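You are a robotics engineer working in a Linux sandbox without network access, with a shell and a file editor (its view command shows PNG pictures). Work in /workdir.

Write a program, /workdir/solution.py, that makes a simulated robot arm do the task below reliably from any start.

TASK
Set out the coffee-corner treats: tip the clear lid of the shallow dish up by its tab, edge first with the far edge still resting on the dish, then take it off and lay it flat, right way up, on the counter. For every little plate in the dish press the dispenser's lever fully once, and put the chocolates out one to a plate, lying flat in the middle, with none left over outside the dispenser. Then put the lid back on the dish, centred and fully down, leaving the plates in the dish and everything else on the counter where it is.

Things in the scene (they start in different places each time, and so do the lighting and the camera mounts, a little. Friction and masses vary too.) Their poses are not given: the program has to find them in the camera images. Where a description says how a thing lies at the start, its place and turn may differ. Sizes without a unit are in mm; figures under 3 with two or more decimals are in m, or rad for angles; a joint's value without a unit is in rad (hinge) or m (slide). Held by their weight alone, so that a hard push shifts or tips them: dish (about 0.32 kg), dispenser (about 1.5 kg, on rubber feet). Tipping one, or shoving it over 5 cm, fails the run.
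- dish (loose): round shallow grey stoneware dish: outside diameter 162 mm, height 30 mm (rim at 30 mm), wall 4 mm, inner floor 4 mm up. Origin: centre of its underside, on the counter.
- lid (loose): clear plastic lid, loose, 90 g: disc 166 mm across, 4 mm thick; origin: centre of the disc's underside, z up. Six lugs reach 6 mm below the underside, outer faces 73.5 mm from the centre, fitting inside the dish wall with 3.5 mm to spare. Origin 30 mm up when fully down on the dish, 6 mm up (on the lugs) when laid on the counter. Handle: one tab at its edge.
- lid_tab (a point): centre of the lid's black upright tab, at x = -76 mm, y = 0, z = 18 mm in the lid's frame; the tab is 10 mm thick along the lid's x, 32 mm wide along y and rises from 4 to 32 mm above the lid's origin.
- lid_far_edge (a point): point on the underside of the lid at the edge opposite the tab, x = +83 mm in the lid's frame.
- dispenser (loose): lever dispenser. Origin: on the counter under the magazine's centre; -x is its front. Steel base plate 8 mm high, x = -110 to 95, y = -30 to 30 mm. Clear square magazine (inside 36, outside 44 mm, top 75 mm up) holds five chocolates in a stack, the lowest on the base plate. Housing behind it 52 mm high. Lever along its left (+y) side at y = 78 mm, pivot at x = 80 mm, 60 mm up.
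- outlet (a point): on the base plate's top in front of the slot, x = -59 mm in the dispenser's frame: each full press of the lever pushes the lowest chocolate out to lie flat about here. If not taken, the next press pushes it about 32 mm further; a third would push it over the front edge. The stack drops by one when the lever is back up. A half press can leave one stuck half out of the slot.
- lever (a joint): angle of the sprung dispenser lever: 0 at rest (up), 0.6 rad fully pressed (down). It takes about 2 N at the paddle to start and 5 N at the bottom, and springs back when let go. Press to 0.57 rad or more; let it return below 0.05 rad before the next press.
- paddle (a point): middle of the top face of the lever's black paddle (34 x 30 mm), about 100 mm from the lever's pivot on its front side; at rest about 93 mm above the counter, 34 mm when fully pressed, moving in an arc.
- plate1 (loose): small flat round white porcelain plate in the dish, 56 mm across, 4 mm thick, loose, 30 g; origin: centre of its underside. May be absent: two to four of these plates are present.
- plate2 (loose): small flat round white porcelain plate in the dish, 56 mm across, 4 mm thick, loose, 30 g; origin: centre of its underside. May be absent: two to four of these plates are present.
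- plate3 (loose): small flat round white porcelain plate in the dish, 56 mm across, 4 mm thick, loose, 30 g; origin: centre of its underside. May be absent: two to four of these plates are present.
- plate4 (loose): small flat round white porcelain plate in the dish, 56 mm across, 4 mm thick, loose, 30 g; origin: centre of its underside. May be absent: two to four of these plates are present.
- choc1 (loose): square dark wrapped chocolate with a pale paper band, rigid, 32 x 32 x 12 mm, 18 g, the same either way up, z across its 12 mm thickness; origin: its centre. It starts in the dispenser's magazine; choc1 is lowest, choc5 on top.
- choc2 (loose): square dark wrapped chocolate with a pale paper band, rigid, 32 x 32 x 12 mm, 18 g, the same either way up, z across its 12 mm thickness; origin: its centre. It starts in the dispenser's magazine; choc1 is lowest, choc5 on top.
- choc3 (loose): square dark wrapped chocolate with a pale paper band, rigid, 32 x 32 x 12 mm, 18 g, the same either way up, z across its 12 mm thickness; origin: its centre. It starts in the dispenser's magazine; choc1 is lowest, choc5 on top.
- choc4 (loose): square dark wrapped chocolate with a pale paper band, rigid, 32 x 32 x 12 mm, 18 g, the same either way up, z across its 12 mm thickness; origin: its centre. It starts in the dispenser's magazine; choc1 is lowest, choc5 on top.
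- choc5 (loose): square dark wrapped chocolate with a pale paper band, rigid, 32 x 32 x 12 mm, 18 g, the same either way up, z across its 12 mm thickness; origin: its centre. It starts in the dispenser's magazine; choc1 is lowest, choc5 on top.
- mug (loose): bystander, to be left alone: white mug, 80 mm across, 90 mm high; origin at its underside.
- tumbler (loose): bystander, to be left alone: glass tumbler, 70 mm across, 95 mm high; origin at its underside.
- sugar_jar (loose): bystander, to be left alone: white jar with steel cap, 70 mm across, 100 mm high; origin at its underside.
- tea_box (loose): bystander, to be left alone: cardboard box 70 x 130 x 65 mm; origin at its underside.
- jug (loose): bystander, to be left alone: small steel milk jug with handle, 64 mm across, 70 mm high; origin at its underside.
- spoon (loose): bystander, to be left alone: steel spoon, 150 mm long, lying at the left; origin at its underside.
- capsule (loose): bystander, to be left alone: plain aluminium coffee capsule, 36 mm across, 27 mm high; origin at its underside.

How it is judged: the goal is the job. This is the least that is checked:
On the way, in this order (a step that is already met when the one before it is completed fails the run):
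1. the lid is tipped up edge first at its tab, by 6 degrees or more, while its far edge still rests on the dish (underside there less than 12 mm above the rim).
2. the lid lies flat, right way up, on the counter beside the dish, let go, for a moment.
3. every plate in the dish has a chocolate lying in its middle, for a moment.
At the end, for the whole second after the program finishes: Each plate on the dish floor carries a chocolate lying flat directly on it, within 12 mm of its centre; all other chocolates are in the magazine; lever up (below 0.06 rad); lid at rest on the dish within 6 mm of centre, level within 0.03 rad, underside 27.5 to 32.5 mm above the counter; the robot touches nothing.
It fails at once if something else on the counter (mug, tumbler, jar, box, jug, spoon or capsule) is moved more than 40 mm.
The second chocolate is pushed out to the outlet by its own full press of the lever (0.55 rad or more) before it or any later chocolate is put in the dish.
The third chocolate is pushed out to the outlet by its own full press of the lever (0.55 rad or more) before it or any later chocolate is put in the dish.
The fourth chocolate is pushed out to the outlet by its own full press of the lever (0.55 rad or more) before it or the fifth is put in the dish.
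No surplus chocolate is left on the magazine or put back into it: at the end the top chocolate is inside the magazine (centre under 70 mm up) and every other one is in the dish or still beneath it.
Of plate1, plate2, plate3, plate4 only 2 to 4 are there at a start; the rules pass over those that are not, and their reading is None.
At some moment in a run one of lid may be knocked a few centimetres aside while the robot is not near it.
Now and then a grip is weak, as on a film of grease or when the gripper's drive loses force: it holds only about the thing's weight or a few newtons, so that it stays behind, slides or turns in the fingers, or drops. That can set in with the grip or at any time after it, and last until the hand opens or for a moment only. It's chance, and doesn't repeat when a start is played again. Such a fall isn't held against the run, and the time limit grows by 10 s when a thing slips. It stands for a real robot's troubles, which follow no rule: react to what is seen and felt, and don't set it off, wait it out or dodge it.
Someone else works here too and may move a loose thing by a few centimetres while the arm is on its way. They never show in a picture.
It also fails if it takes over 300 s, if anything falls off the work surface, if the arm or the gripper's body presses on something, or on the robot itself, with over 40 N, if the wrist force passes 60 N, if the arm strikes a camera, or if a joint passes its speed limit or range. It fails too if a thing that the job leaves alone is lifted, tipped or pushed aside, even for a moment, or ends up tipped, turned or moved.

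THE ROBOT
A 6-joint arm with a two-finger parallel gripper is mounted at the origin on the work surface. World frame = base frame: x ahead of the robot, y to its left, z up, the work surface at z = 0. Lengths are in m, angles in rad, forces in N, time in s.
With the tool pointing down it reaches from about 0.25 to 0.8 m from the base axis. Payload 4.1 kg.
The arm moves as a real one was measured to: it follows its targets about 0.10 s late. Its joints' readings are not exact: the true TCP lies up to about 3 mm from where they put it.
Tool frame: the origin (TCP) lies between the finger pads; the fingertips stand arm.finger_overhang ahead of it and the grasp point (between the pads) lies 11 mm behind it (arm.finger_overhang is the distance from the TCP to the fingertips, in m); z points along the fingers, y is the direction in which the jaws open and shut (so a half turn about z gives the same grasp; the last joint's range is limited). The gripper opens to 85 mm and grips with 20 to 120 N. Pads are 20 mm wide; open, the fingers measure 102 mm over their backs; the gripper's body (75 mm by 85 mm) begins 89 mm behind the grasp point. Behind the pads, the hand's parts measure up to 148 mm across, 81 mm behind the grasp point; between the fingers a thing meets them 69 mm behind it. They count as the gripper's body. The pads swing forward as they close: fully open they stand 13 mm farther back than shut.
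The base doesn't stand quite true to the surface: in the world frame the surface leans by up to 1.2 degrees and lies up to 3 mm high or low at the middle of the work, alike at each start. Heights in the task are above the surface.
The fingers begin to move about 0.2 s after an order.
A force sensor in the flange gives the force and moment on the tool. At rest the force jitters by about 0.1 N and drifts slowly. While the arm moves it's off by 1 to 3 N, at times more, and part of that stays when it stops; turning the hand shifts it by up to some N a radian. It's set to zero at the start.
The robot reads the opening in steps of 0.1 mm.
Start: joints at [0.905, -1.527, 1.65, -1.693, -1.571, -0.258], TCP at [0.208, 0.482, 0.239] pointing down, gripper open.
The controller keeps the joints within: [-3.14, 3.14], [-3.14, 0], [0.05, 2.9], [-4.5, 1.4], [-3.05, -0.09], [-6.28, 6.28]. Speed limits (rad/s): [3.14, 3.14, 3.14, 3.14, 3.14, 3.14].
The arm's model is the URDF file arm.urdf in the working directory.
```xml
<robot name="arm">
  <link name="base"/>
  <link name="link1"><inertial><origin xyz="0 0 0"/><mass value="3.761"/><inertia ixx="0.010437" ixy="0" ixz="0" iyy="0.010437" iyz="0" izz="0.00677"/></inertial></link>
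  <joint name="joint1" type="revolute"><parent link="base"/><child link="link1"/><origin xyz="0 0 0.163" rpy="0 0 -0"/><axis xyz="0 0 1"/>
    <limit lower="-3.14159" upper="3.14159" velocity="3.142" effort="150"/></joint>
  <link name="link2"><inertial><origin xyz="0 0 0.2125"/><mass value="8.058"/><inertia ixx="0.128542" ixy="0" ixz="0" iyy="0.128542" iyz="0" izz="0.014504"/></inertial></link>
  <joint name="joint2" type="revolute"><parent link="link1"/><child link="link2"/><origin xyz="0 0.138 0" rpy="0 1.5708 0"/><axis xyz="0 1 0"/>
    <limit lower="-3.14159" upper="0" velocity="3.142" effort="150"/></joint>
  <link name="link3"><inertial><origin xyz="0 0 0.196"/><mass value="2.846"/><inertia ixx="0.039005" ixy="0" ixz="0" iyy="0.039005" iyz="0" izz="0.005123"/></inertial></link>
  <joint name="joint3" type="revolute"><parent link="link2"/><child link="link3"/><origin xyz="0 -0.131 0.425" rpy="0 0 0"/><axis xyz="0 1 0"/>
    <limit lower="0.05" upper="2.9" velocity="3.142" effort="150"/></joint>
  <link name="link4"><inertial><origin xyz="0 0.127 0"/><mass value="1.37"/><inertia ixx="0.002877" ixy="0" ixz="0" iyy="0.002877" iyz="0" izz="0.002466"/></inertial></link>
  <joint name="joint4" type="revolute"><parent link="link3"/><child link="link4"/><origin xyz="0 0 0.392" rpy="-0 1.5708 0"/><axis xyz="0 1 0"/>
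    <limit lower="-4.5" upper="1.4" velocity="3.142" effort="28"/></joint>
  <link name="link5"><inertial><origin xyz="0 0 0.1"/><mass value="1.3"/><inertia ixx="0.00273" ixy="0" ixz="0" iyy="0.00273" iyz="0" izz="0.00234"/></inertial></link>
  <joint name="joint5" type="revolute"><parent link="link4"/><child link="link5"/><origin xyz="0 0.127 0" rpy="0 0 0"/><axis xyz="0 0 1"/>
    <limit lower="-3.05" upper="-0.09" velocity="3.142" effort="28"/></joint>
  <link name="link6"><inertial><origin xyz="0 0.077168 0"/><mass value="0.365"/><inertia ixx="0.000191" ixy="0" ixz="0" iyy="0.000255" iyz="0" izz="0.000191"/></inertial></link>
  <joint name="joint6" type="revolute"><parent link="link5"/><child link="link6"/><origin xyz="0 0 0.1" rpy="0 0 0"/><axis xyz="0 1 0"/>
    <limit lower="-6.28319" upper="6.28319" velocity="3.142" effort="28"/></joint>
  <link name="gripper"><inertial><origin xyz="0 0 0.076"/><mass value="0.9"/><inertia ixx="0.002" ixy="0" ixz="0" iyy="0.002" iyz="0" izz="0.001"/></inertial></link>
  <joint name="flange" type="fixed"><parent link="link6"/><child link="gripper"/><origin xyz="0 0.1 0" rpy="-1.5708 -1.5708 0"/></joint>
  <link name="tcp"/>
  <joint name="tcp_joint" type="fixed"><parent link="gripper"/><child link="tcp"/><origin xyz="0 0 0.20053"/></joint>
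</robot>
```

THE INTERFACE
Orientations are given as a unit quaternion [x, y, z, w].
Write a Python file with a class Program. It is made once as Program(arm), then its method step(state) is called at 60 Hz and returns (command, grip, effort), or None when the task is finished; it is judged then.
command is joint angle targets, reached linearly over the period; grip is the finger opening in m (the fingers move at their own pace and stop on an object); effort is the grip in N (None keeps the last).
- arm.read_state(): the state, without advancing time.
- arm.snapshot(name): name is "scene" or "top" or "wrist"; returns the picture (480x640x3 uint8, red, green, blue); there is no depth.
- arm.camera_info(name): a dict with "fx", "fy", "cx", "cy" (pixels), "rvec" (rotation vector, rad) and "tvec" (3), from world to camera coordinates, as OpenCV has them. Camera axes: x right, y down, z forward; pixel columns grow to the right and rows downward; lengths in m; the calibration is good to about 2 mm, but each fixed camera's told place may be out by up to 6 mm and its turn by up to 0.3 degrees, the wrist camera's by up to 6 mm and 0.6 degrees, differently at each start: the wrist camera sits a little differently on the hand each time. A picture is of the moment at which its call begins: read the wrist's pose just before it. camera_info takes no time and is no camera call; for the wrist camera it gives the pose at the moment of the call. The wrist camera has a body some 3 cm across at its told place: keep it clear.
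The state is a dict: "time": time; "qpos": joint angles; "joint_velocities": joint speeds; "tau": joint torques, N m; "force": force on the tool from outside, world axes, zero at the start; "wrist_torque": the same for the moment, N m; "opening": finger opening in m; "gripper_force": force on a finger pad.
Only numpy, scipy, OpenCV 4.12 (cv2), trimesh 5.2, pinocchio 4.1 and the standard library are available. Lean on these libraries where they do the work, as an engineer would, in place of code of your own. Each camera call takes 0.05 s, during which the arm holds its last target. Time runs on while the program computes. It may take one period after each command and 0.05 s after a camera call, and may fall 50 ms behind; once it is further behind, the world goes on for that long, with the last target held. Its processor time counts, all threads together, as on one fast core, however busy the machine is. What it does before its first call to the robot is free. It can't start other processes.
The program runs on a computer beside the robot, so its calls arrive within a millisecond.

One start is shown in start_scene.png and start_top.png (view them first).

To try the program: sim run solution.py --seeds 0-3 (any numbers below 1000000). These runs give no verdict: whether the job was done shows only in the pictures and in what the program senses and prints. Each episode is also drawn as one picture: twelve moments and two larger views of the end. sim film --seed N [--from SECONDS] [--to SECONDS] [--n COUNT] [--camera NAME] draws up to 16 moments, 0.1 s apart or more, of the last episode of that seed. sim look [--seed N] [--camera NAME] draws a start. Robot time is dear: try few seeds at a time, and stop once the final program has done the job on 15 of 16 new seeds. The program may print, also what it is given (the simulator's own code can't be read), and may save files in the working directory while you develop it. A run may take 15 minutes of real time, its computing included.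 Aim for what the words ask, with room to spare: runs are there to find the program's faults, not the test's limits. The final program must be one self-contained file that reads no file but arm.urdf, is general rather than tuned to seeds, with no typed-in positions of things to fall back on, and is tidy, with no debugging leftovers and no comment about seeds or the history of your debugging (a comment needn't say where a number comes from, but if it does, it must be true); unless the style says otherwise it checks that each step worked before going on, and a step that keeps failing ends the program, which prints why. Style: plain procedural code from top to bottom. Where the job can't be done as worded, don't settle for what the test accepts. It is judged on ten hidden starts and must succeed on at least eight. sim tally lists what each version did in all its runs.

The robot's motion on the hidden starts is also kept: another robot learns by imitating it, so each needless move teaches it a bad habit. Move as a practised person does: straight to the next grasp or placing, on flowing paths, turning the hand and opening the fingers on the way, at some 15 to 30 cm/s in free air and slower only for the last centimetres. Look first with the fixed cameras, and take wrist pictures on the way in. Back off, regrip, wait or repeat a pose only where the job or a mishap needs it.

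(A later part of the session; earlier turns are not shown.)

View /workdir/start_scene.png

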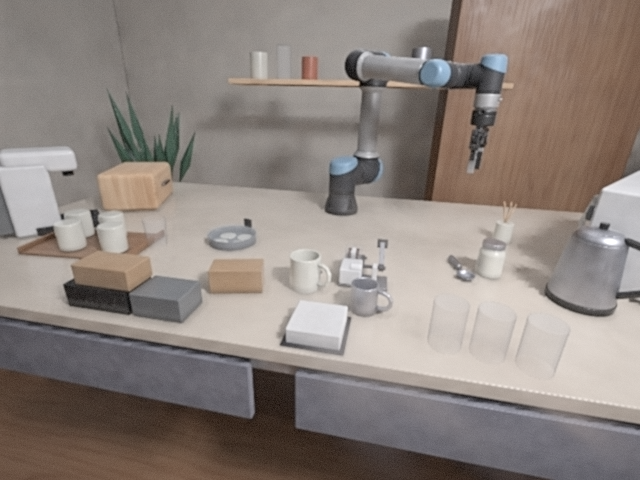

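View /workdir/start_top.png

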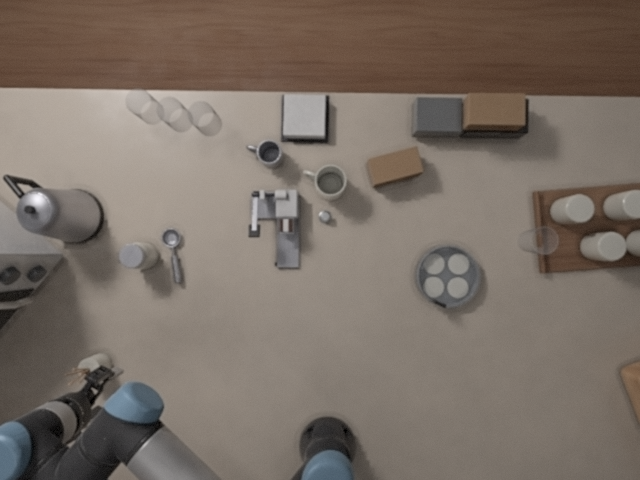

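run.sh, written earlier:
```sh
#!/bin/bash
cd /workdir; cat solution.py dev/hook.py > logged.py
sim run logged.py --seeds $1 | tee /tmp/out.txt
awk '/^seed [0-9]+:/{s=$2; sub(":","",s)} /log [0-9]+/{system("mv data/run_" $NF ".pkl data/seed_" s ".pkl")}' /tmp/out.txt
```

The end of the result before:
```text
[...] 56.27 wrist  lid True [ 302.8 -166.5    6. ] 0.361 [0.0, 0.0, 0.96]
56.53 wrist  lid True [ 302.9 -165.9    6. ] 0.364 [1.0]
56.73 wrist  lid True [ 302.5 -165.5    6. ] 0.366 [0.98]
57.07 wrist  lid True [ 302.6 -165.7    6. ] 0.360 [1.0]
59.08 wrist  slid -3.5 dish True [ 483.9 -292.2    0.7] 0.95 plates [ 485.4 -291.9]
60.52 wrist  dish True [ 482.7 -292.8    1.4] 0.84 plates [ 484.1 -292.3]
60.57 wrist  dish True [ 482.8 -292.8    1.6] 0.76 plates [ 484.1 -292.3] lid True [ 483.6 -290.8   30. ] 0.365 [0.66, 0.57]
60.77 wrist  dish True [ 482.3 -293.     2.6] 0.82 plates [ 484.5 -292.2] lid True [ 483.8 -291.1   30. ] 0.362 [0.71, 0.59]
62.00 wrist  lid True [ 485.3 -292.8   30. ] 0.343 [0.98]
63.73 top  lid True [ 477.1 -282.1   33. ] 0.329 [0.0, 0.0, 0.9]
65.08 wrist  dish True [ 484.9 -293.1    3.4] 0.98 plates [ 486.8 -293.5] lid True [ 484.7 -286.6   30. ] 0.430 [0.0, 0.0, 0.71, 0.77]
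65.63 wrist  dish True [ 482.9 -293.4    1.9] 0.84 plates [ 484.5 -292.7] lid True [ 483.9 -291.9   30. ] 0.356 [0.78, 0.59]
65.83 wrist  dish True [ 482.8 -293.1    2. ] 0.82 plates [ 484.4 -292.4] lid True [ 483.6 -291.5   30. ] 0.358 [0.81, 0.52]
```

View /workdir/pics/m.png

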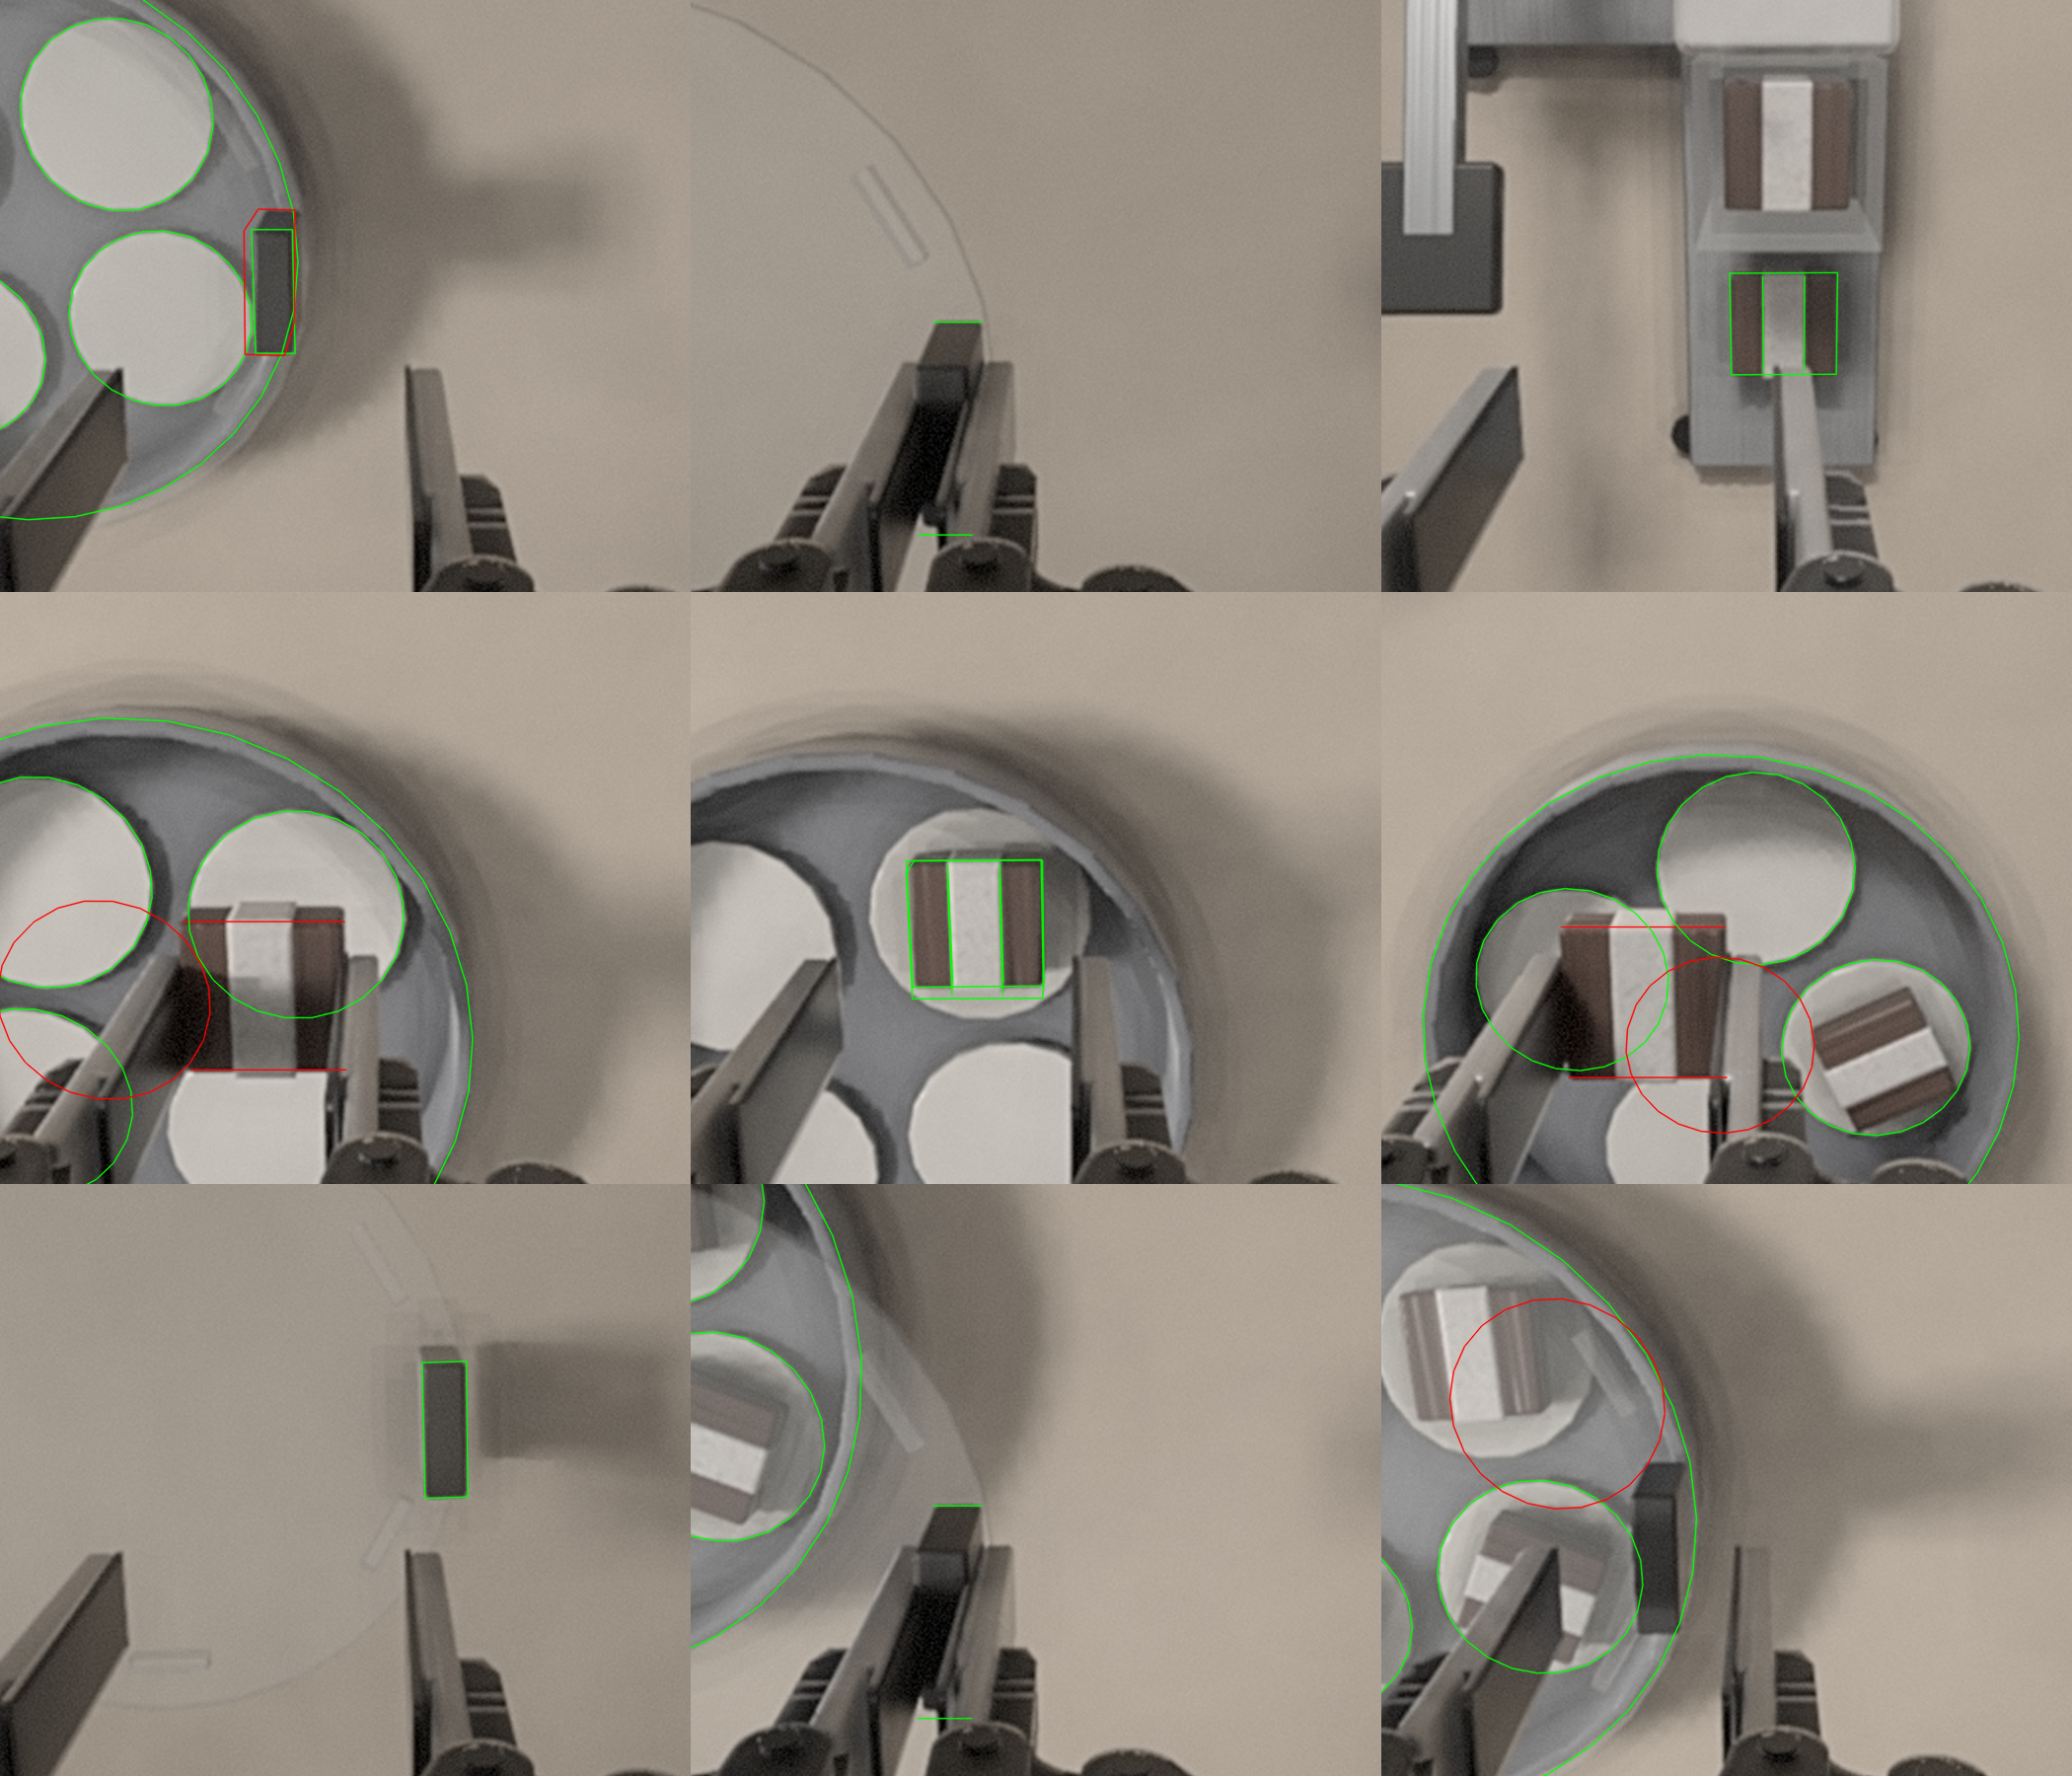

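```bash
cd /workdir; cat > dev/ed.py <<'E'
s=open('/workdir/solution.py').read()
def rep(a,b):
    global s
    assert s.count(a)==1,(s.count(a),a)
    s=s.replace(a,b)
def between(a,b,new):
    global s
    i=s.index(a);j=s.index(b,i);s=s[:i]+new+s[j:]
def done(): open('/workdir/solution.py','w').write(s)
E
PYTHONPATH=dev python3 - <<'E'
from ed import *
rep("TIP_ANGLE = np.radians(13)","TIP_ANGLE = np.radians(15)")
rep("""        if agreement > 0.65:
            scene.lid = resting_lid(compose(pose, make_pose(x=-TAB_X)))
        return agreement > 0.65""","""        if agreement > 0.55:
            scene.lid = resting_lid(compose(pose, make_pose(x=-TAB_X)))
        return agreement > 0.55""")
rep("    robot.camera_fix = np.eye(4)","    robot.camera_fix, robot.top_fix = np.eye(4), np.eye(4)")
rep("""    if camera == "wrist":
""","""    if camera == "top":
        view.matrix = view.matrix @ robot.top_fix
    if camera == "wrist":
""")
rep("""    for plate in scene.plates:
        plate.pose[:2] += pose[:2] - scene.dish[:2]
    scene.dish = make_pose(*pose[:2])
""","""    shift = make_pose(*pose[:2]) - scene.dish
    for plate in scene.plates:
        plate.pose = plate.pose + shift
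        if plate.choc is not None:
            plate.choc = plate.choc + shift
    scene.dish = scene.dish + shift
""")
rep("""    scene.free = points[(odd == 0) & in_reach]
""","""    scene.free = points[(odd == 0) & in_reach]
    scene.dish_from_top = scene.dish


def correct_survey():
    \"\"\"Take out the top camera's offset, which shows once the wrist camera has seen the dish too.\"\"\"
    shift = scene.dish - scene.dish_from_top
    if apart(shift, [0, 0]) < 0.018:
        scene.dispenser = scene.dispenser + shift
        scene.bystanders, scene.free = scene.bystanders + shift[:3], scene.free + shift[:3]
        robot.top_fix = robot.top_fix @ frame(-shift)
    scene.dish_from_top = scene.dish
""")
between("def touch_down(","def grasp(",'''def touch_down(height, margin, creep):
    """Go down until a firm stop is felt within margin of the height; return its height or None."""
    slid = robot.held.slid if robot.held else 0.0
    if not (yield from lower_to(height + margin + slid, CAREFUL, early=0.15)):
        return robot.goal[2] - 0.002
    stroke(make_pose(z=-2 * margin - slid), creep)
    forces = []
    until = robot.clock + time_left() + LAG
    while robot.clock < until:
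        yield from tick()
        forces.append(robot.state["force"][2])
        if len(forces) > 8 and forces[-1] - np.median(forces[-16:-4]) > 3:
            felt = hand_now()[2]
            stop_at(np.r_[robot.goal[:2], felt, robot.goal[3:]])
            return felt
    return None


''')
rep("def grasp(width, solid, pose, effort):","def grasp(width, solid, in_hand):")
rep("robot.grip, robot.effort = 0.0, effort","robot.grip = 0.0")
rep('robot.state["gripper_force"] > effort / 2 and','robot.state["gripper_force"] > GRIP_FORCE / 4 and')
rep("in_hand=relative(robot.goal, pose), slid","in_hand=in_hand, slid")
rep("robot.grip, robot.effort = 0.085, 20.0","robot.grip = 0.085")
rep("robot.grip, robot.effort\n","robot.grip, GRIP_FORCE\n")
rep("TRIES = 4\n","TRIES = 4\nGRIP_FORCE = 20\n")
rep("""    return pose[2] - fitted[2]
""","""    slid = pose[2] - fitted[2]
    return slid if slid > 0.002 else 0.0
""")
rep("under_lid = points[:, 2] + hand[2] - lid[2] + LUG - 6 *","hanging = hand[2] - lid[2] + LUG + robot.held.slid\n        under_lid = points[:, 2] + hanging - 6 *")
between("def roomy_pose","def place_for_lid",'''def roomy_pose(hands, opening):
    """Of these hand poses, the one with room for the fingers that needs the least turning."""
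    outline = box_mm((-16, 0, 16), (-16, 0, 16), (6,))
    points = np.vstack([obstacles()] + [placed(plate.choc, outline) for plate in scene.plates if plate.choc is not None])

    def merit(hand):
        turn = abs(hand[5] - robot.goal[5])
        return min(clearance(hand, opening, points), 0.004) - 0.001 * turn - 0.001 * (turn > 0.2)

    return max(hands, key=merit)


''')
between("def approach(","class Program",'''def approach(aim, see, above, look_early=False):
    """Fly to just above aim(), correcting it from wrist pictures taken on the way in.

    Returns whether the target was seen, with the hand still moving so that the descent can follow on.
    """
    travel(aim() + make_pose(z=above))
    if look_early and time_left() > 1.0:
        yield from arrive(early=0.7)
        if see(take_picture("wrist")):
            yield from tick()
            steer(aim())
    missed = False
    for _ in range(TRIES):
        yield from arrive(early=0.25)
        if see(take_picture("wrist")):
            yield from tick()
            if apart(aim(), robot.goal) > 0.03:
                travel(aim() + make_pose(z=above))
            elif steer(aim()) < 0.008:
                return True
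        elif missed:
            break
        else:
            missed = True
            travel(compose(robot.goal, make_pose(x=-0.04, z=0.04)))
            yield from arrive()
    yield from arrive()
    return False


def rise_to(height):
    """Start straight up, levelling the hand, and return in time for the next move to follow on."""
    stroke(np.r_[robot.goal[:2], height, 0, 0, robot.goal[5]] - robot.goal, VERTICAL)
    yield from arrive(early=0.22)


def look_around(see):
    """After a loss: look from higher up with the wrist camera, then swing aside for the top camera."""
    spot = robot.goal * [1, 1, 0, 0, 0, 1]
    travel(compose(spot, make_pose(x=-0.02, z=0.2)))
    yield from arrive()
    if see(take_picture("wrist"), 0.15):
        return True
    bearing = np.arctan2(spot[1], spot[0])
    for swing in (-0.9, 0.7):
        aside = bearing + swing * np.sign(bearing)
        travel(make_pose(0.35 * np.cos(aside), 0.35 * np.sin(aside), 0.25, yaw=spot[5]))
        yield from arrive()
        if see(take_picture("top"), 0.3):
            return True
    return False


def note_slip(what):
    """Stop, and return the pose that the thing had when it left the fingers."""
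    print(f"the {what} slipped")
    pose = compose(hand_now(), robot.held.in_hand)
    robot.held = None
    brake()
    return pose


# ---------------------------------------------------------------- the lid

def find_lost_lid():
    if not (yield from look_around(lambda view, radius: see_lid(view, radius, turn=1.4))):
        raise Failure("the lid is not to be found")


def see_lid_and_dish(view):
    if apart(scene.lid, scene.dish) < DISH_RADIUS:
        before = scene.dish
        see_dish_and_plates(view)
        scene.lid = scene.lid + scene.dish - before
    return see_lid(view)


def grip_lid():
    """Take the tab across its thickness, so that the pads carry the lid's moment."""
    def aim():
        return pose_of(frame(scene.lid) @ frame(scene.tab_grip), robot.goal[5])

    for _ in range(TRIES):
        robot.grip = 0.055
        if not (yield from approach(aim, see_lid_and_dish, above=0.05, look_early=True)):
            yield from find_lost_lid()
        elif (yield from lower_to(aim()[2], early=0.05)):
            if (yield from grasp(0.01, TAB, relative(scene.tab_grip, make_pose()))):
                return
            yield from release(0.055)
    raise Failure("the lid's tab cannot be gripped")


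def tip_lid():
    """Swing the tab up about the dish's far rim; if the lid stays behind, lower it again."""
    hinge = compose(compose(robot.goal, robot.held.in_hand), make_pose(x=DISH_RADIUS))
    tipped = compose(compose(hinge, make_pose(pitch=TIP_ANGLE)), make_pose(x=-DISH_RADIUS))
    swing = hand_for(tipped) - robot.goal
    stroke(swing, 0.07)
    yield from arrive(early=0.05)
    take_picture("wrist")
    if robot.held.slid > 0.012:
        stroke(-swing * (1 - robot.held.slid / swing[2]), 0.03)
        yield from arrive()
        raise Slipped


def set_lid_down(aim, see):
    """Carry the lid to aim(), lower it until it rests and let go; return how much too high it rested."""
    yield from rise_to(max(robot.goal[2] + 0.005, RIM + LUG + TAB_GRIP_Z + HEADROOM))
    if not (yield from approach(lambda: hand_for(aim()), see, above=0.03)):
        raise Failure("the lid's place is not to be seen")
    wanted = hand_for(aim())[2]
    felt = yield from touch_down(wanted, 0.003, 0.01)
    too_high = 0.0 if felt is None else felt - wanted - robot.held.slid
    scene.lid = resting_lid(compose(robot.goal, robot.held.in_hand))
    yield from release(0.035)
    yield from rise_to(robot.goal[2] + 0.06)
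    return too_high


def open_dish():
    side = min((-np.pi / 2, np.pi / 2), key=lambda turn: abs(scene.lid[5] + turn - robot.goal[5])
               + 2 * abs(scene.lid[5] + turn - scene.dispenser[5]))
    scene.tab_grip = make_pose(x=TAB_X, z=TAB_GRIP_Z, yaw=side)
    for _ in range(TRIES):
        yield from grip_lid()
        correct_survey()
        spot = place_for_lid()
        try:
            if apart(scene.lid, scene.dish) < 0.02:
                yield from tip_lid()
            yield from set_lid_down(lambda: spot, lambda view: True)
            if not see_lid(take_picture("wrist"), 0.03):
                yield from find_lost_lid()
            if apart(scene.lid, scene.dish) > DISH_RADIUS + LID_RADIUS + 0.01:
                return
        except Slipped:
            scene.lid = resting_lid(note_slip("lid"))
            yield from release(0.055)
    raise Failure("the lid cannot be laid on the counter")


def close_dish():
    for _ in range(TRIES):
        yield from grip_lid()
        turn = make_pose(z=RIM, yaw=scene.lid[5])
        try:
            too_high = yield from set_lid_down(lambda: scene.dish + turn, see_dish)
            yield from arrive()
            view = take_picture("wrist")
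            if see_dish(view, 0.02) and see_lid(view, 0.03) and apart(scene.lid, scene.dish) < 0.0045 and too_high < 0.004:
                return
            print("the lid is not seated")
        except Slipped:
            scene.lid = resting_lid(note_slip("lid"))
            yield from release(0.055)
    raise Failure("the lid cannot be seated on the dish")


# ---------------------------------------------------------------- the chocolates

def dispense():
    """Push the paddle down to its stop with the shut fingers, and let it come up again."""
    def aim():
        return pose_of(frame(scene.dispenser) @ frame(make_pose(*PRESS_SPOT, PADDLE_UP)), robot.goal[5])

    robot.grip = 0.0
    for _ in range(TRIES):
        if (yield from approach(aim, see_dispenser, above=0.025)):
            felt = yield from touch_down(PADDLE_DOWN, 0.005, 0.02)
            yield from rise_to(0.085)
            if felt is not None and felt < PADDLE_DOWN + 0.003:
                scene.choc = compose(scene.dispenser, make_pose(*OUTLET))
                return
            print("the lever did not reach its stop")
    raise Failure("the lever cannot be pressed fully")


def empty_plates():
    return [plate for plate in scene.plates if plate.choc is None]


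def see_choc(view, radius=0.05):
    """Update the chocolate to be put out: the nearest one that is not already on its plate."""
    served = [plate.choc for plate in scene.plates if plate.choc is not None]
    found = find_chocs(view, scene.choc, radius, served)
    if found:
        scene.choc = min(found, key=lambda choc: apart(choc, scene.choc))
    return bool(found)


def find_lost_choc():
    if not (yield from look_around(see_choc)):
        raise Failure("a chocolate is not to be found")


def pick_choc():
    """Take the loose chocolate by two opposite sides; tell whether it is held."""
    opening = 0.042 if apart(scene.choc, scene.dish) < DISH_RADIUS else 0.05

    def aim():
        yaw = nearest_turn(scene.choc[5], robot.goal[5], np.pi / 2)
        return roomy_pose([make_pose(*scene.choc[:2], scene.choc[2] + CHOC_GRIP_Z, yaw=yaw + turn)
                           for turn in (0, -np.pi / 2, np.pi / 2)], opening)

    robot.grip = opening
    if not (yield from approach(aim, see_choc, above=0.05)):
        yield from find_lost_choc()
    elif (yield from lower_to(aim()[2], early=0.05)):
        if (yield from grasp(0.031, CHOC, make_pose(z=-CHOC_GRIP_Z))):
            return True
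        yield from release(opening)
    return False


def put_choc(plate):
    """Lay the held chocolate on the plate; tell whether it is then seen in the middle."""
    def aim():
        yaws = robot.goal[5] + np.radians([0, -15, 15, -30, 30, -50, 50, -70, 70, 90])
        return roomy_pose([make_pose(*plate.pose[:2], PLATE_TOP + 0.006 + CHOC_GRIP_Z, yaw=yaw) for yaw in yaws], 0.037)

    if not (yield from approach(aim, see_dish_and_plates, above=0.045)):
        raise Failure("the dish is not to be seen")
    yield from touch_down(aim()[2], 0.003, 0.01)
    scene.choc = compose(robot.goal, robot.held.in_hand)
    yield from release(0.037)
    robot.grip = 0.046
    yield from rise_to(robot.goal[2] + 0.06)
    if not see_choc(take_picture("wrist"), 0.02):
        yield from find_lost_choc()
    return apart(scene.choc, plate.pose) < 0.007


def serve(plate):
    yield from dispense()
    for _ in range(TRIES + 2):
        try:
            if (yield from pick_choc()) and (yield from put_choc(plate)):
                plate.choc = scene.choc
                return
        except Slipped:
            fell = note_slip("chocolate")
            scene.choc = make_pose(*fell[:2], floor_under(fell) + 0.006, yaw=fell[5])
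    raise Failure("a chocolate cannot be laid on its plate")


# ---------------------------------------------------------------- the job

def do_job():
    calibrate_wrist_camera()
    survey()
    yield from open_dish()
    while empty_plates():
        yield from serve(max(empty_plates(), key=lambda plate: apart(plate.pose, scene.dispenser)))
    yield from close_dish()
    print(f"done: {len(scene.plates)} plates served")


''')
rep('''def find_chocs(view, centre, radius, count=1):
    """The chocolates lying outside the magazine."""
    view = hiding(view, [placed(scene.dispenser, MAGAZINE)])''','''def find_chocs(view, centre, radius, known):
    """The chocolates lying near a point, other than the known ones and those in the magazine."""
    view = hiding(view, [placed(scene.dispenser, MAGAZINE)] + [placed(choc, CHOC) for choc in known])''')
rep("np.pi / 12, count):","np.pi / 12, count=3):")
rep("if contrast < 0.04:","if contrast < 0.045:")
done()
E
sed -i 's/press_lever/dispense/' dev/hook.py; dev/run.sh 0,2,3 2>&1 || true
```

```text
seed 0: ran (42.62 s)
  peaks (forces smoothed over 0.04 s; joint_speed as a share of its limit): {'wrist_N': 14.57, 'joint_speed': 0.62}
  printed:
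    log 395335441020
    done: 3 plates served
seed 2: ran (55.33 s)
  peaks (forces smoothed over 0.04 s; joint_speed as a share of its limit): {'wrist_N': 12.88, 'joint_speed': 0.36}
  printed:
    log 395271377694
    done: 4 plates served
seed 3: ran (53.17 s)
  peaks (forces smoothed over 0.04 s; joint_speed as a share of its limit): {'wrist_N': 13.75, 'joint_speed': 0.62}; upsets: ['lid knocked at 41.7 s']
  printed:
    log 395210839660
    done: 4 plates served
seed 0 drawn, picture: /workdir/pics/film_30_0.png
seed 2 drawn, picture: /workdir/pics/film_30_2.png
seed 3 drawn, picture: /workdir/pics/film_30_3.png
3 run
```

View /workdir/pics/film_30_0.png

```bash
cd /workdir/dev; cat > plot.py <<'E'
from show import *
def plot(seed,t0=0,t1=999,W=1900):
    R=load(seed);st=[r for r in R if r[0]=='st' and t0<=r[1]['time']<=t1]
    t=np.array([r[1]['time'] for r in st]);h=np.array([r[3] for r in st])
    v=np.linalg.norm(np.gradient(h[:,:3],t,axis=0),axis=1);im=np.full((420,W,3),255,'u1');X=(t-t[0])/(t[-1]-t[0])*(W-1)
    for y in range(0,401,100): cv2.line(im,(0,410-y),(W,410-y),(220,220,220))
    for s in range(int(t[0])+1,int(t[-1])+1):
        x=int(np.interp(s,t,X));cv2.line(im,(x,0),(x,420),(235,235,235));cv2.putText(im,str(s),(x,12),0,.4,(0,0,0))
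    for y,c in ((v*1e3,(255,0,0)),(h[:,2]*2e3,(0,0,255)),(np.array([r[1]['opening'] for r in st])*2e3,(0,160,0)),(300+h[:,5]*50,(200,0,200)),(200+np.array([r[1]['force'][2] for r in st])*5,(120,120,120))):
        cv2.polylines(im,[np.c_[X,410-y].astype('i')],False,c,1,cv2.LINE_AA)
    for r in R:
        if r[0]=='pic' and t0<=r[4]['time']<=t1: cv2.circle(im,(int(np.interp(r[4]['time'],t,X)),415),3,(0,0,0),-1)
    return im
if __name__=='__main__':
    a=sys.argv[1:];save('m.png',np.vstack([plot(a[i],float(a[i+1]),float(a[i+2])) for i in range(0,len(a),3)]))
E
python3 plot.py 0 0 22 0 21 43 2 0 22 3 31 54;  for s in 0 2 3; do python3 show.py $s | sed 's/np.float64//g;s/array//g' | grep -E "touch_down|gap|slide|False"| cut -c1-110; done
```

View /workdir/pics/m.png

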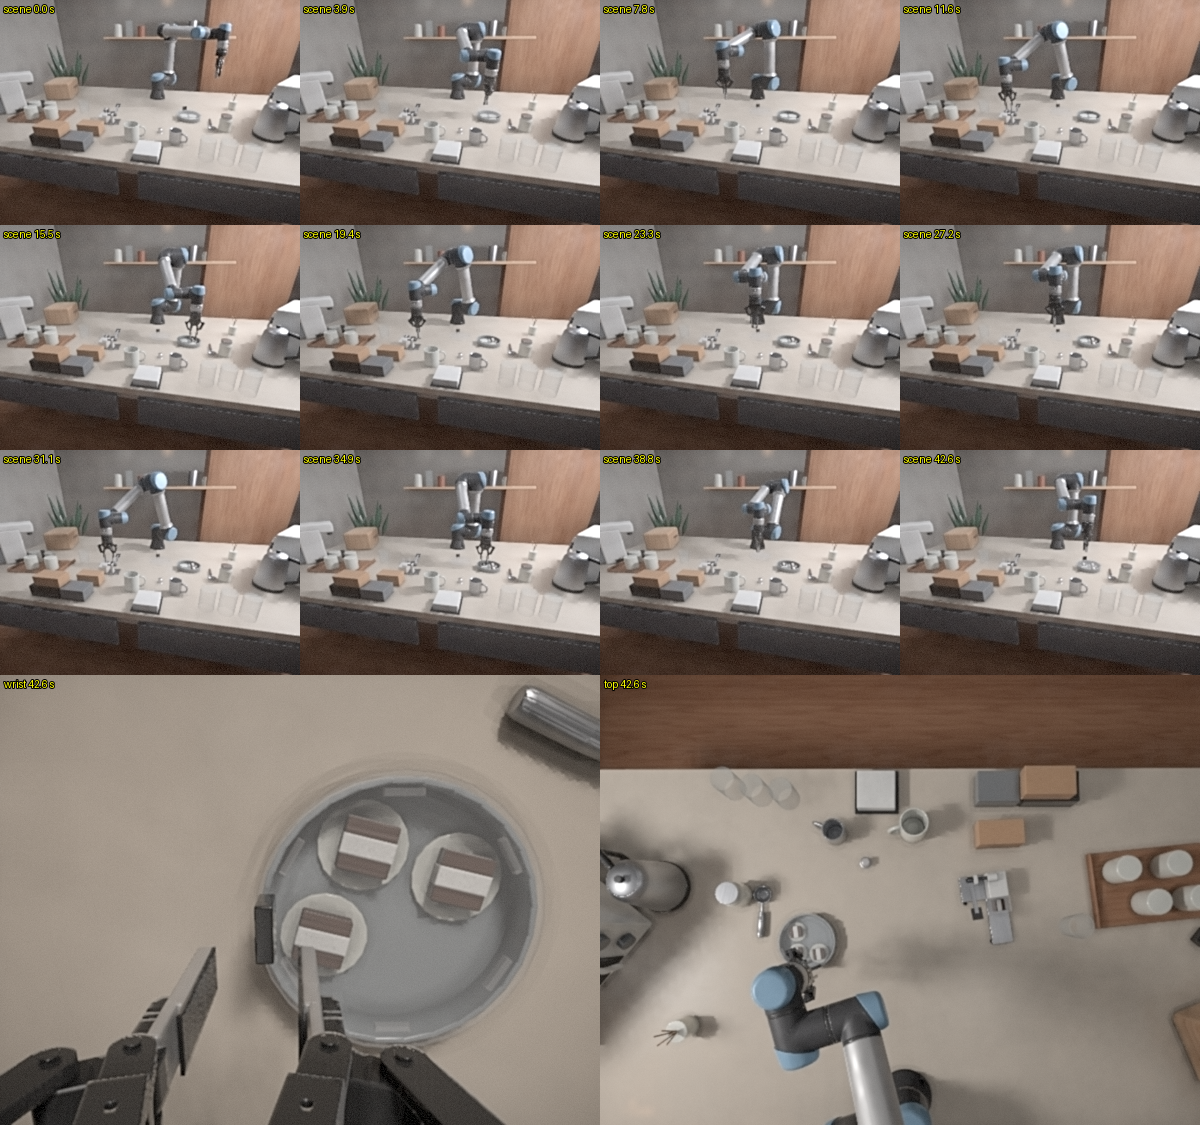

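```text
       measure_slide [0.4442 0.2804 0.0509 0.     0.238  0.3998] 0.88
       measure_slide [ 0.3657  0.0833  0.07   -0.0008 -0.0008  0.3993] 1.0
5.07 >touch_down [(0.015), 0.003, 0.01]
5.77 <touch_down ((0.015480003473341497), ([0.2899, 0.0413, 0.0155, 0.    , 0.    , 1.9706]))
7.95 >touch_down [0.0365, 0.005, 0.02]
9.23 <touch_down ((0.036266490335029856), ([ 0.5144, -0.1988,  0.0363,  0.    ,  0.    ,  0.1549]))
       measure_slide [ 0.4102  0.2979  0.0897  0.0002 -0.0004  0.1539] 0.28
14.15 >touch_down [(0.011), 0.003, 0.01]
15.38 <touch_down ((0.01017244131857596), ([0.4075, 0.3096, 0.0102, 0.    , 0.    , 0.1532]))
18.12 >touch_down [0.0365, 0.005, 0.02]
19.40 <touch_down ((0.03624903077345326), ([ 0.5143, -0.1992,  0.0362,  0.    ,  0.    ,  0.1571]))
       measure_slide [ 0.4701  0.3022  0.0946  0.0002 -0.0004  0.1591] 0.47
24.33 >touch_down [(0.011), 0.003, 0.01]
25.32 <touch_down ((0.01019890656400343), ([0.4692, 0.313 , 0.0102, 0.    , 0.    , 0.1585]))
28.03 >touch_down [0.0365, 0.005, 0.02]
29.32 <touch_down ((0.0362862880490951), ([ 0.5147, -0.1986,  0.0363,  0.    ,  0.    ,  0.1566]))
       measure_slide [ 0.4093  0.2359  0.0949  0.0002 -0.0003  0.1601] 0.51
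34.03 >touch_down [(0.011), 0.003, 0.01]
35.00 <touch_down ((0.010317754813491866), ([0.4074, 0.2471, 0.0103, 0.    , 0.    , 0.1594]))
       measure_slide [0.4271 0.2449 0.0621 0.0001 0.0003 0.3966] 1.0
39.65 >touch_down [(0.039), 0.003, 0.01]
40.45 <touch_down ((0.03851774941792736), ([0.3708, 0.25  , 0.0385, 0.    , 0.    , 1.9671]))
       measure_slide [ 0.3889  0.3037  0.0534 -0.0002  0.2381 -0.5323] 0.75
       measure_slide [ 0.1902  0.2449  0.0723  0.0011 -0.0003 -0.532 ] 0.88
4.68 >touch_down [(0.015), 0.003, 0.01]
5.42 <touch_down ((0.015150199742904524), ([0.1115, 0.2795, 0.0152, 0.    , 0.    , 1.0384]))
8.63 >touch_down [0.0365, 0.005, 0.02]
9.90 <touch_down ((0.03658216991025671), ([ 0.4926, -0.2539,  0.0366,  0.    ,  0.    , -0.2526]))
       measure_slide [ 0.3744  0.3312  0.0898  0.0006 -0.0006 -0.2538] 0.56
15.07 >touch_down [(0.011), 0.003, 0.01]
16.05 <touch_down ((0.010153273667892856), ([ 0.3713,  0.3482,  0.0102,  0.    ,  0.    , -0.2543]))
19.12 >touch_down [0.0365, 0.005, 0.02]
20.38 <touch_down ((0.03657217200637885), ([ 0.4924, -0.2544,  0.0366,  0.    ,  0.    , -0.253 ]))
       measure_slide [ 0.4294  0.3062  0.0853  0.0007 -0.0009 -0.242 ] 0.34
25.45 >touch_down [(0.011), 0.003, 0.01]
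26.97 <touch_down ((0.010254483058923085), ([ 0.4282,  0.3191,  0.0103,  0.    ,  0.    , -0.2426]))
29.90 >touch_down [0.0365, 0.005, 0.02]
31.17 <touch_down ((0.036557863648868816), ([ 0.4922, -0.2545,  0.0366,  0.    ,  0.    , -0.2547]))
       measure_slide [ 0.3453  0.2737  0.0813  0.0003 -0.0002 -0.2475] 0.6
36.12 >touch_down [(0.011), 0.003, 0.01]
37.48 <touch_down ((0.010251593640276608), ([ 0.3426,  0.2935,  0.0103,  0.    ,  0.    , -0.248 ]))
40.38 >touch_down [0.0365, 0.005, 0.02]
41.65 <touch_down ((0.036565814317509965), ([ 0.4925, -0.2542,  0.0366,  0.    ,  0.    , -0.2497]))
       measure_slide [ 0.4022  0.2488  0.0826  0.0006 -0.0008 -0.2406] 0.36
46.52 >touch_down [(0.011), 0.003, 0.01]
48.05 <touch_down ((0.010374136165123185), ([ 0.4002,  0.2625,  0.0104,  0.    ,  0.    , -0.2412]))
       measure_slide [ 0.35    0.2946  0.0619 -0.0002  0.0002 -0.5413] 1.0
52.42 >touch_down [(0.039), 0.003, 0.01]
53.17 <touch_down ((0.03893149502788803), ([0.3219, 0.3452, 0.0389, 0.    , 0.    , 1.0297]))
       measure_slide [ 0.5506 -0.3153  0.0688  0.0001  0.238  -0.0244] 0.29
       measure_slide [ 0.4148 -0.1647  0.0873 -0.0007 -0.0006 -0.0242] 0.74
7.02 >touch_down [(0.015), 0.003, 0.01]
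7.77 <touch_down ((0.01499492302493733), ([ 0.3293, -0.1527,  0.015 ,  0.    ,  0.    ,  1.5464]))
10.10 >touch_down [0.0365, 0.005, 0.02]
11.40 <touch_down ((0.03593138908498261), ([ 0.5348,  0.1936,  0.0359,  0.    ,  0.    , -0.1874]))
       measure_slide [ 0.5202 -0.3398  0.0852 -0.001  -0.0004  0.328 ] 0.37
15.92 >touch_down [(0.011), 0.003, 0.01]
17.15 <touch_down ((0.011183067891209778), ([ 0.5194, -0.3532,  0.0112,  0.    ,  0.    ,  0.345 ]))
19.98 >touch_down [0.0365, 0.005, 0.02]
21.30 <touch_down ((0.035651014564194214), ([ 0.5345,  0.1937,  0.0357,  0.    ,  0.    , -0.1854]))
       measure_slide [ 0.5789 -0.3326  0.0876 -0.0006 -0.0009 -0.1839] 0.28
25.82 >touch_down [(0.011), 0.003, 0.01]
26.90 <touch_down ((0.011182038084726719), ([ 0.5817, -0.3481,  0.0112,  0.    ,  0.    , -0.1834]))
29.72 >touch_down [0.0365, 0.005, 0.02]
31.03 <touch_down ((0.03562680652357077), ([ 0.5344,  0.1938,  0.0356,  0.    ,  0.    , -0.1844]))
       measure_slide [ 0.5125 -0.2739  0.0899 -0.0006 -0.0009 -0.1899] 0.5
35.32 >touch_down [(0.011), 0.003, 0.01]
36.20 <touch_down ((0.011142243962071086), ([ 0.5147, -0.2874,  0.0111,  0.    ,  0.    , -0.1893]))
38.80 >touch_down [0.0365, 0.005, 0.02]
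40.12 <touch_down ((0.03564781213650297), ([ 0.5346,  0.1937,  0.0356,  0.    ,  0.    , -0.183 ]))
       measure_slide [ 0.5755 -0.2692  0.0874 -0.0005 -0.0009 -0.1693] 0.46
44.42 >touch_down [(0.011), 0.003, 0.01]
45.30 <touch_down ((0.011180098280473791), ([ 0.5784, -0.2834,  0.0112,  0.    ,  0.    , -0.1688]))
       measure_slide [ 0.5199 -0.2953  0.0608  0.0002  0.0003 -0.0273] 1.0
50.25 >touch_down [(0.039), 0.003, 0.01]
51.00 <touch_down ((0.03898464771069284), ([ 0.4735, -0.3162,  0.039 ,  0.    ,  0.    ,  1.5435]))
```

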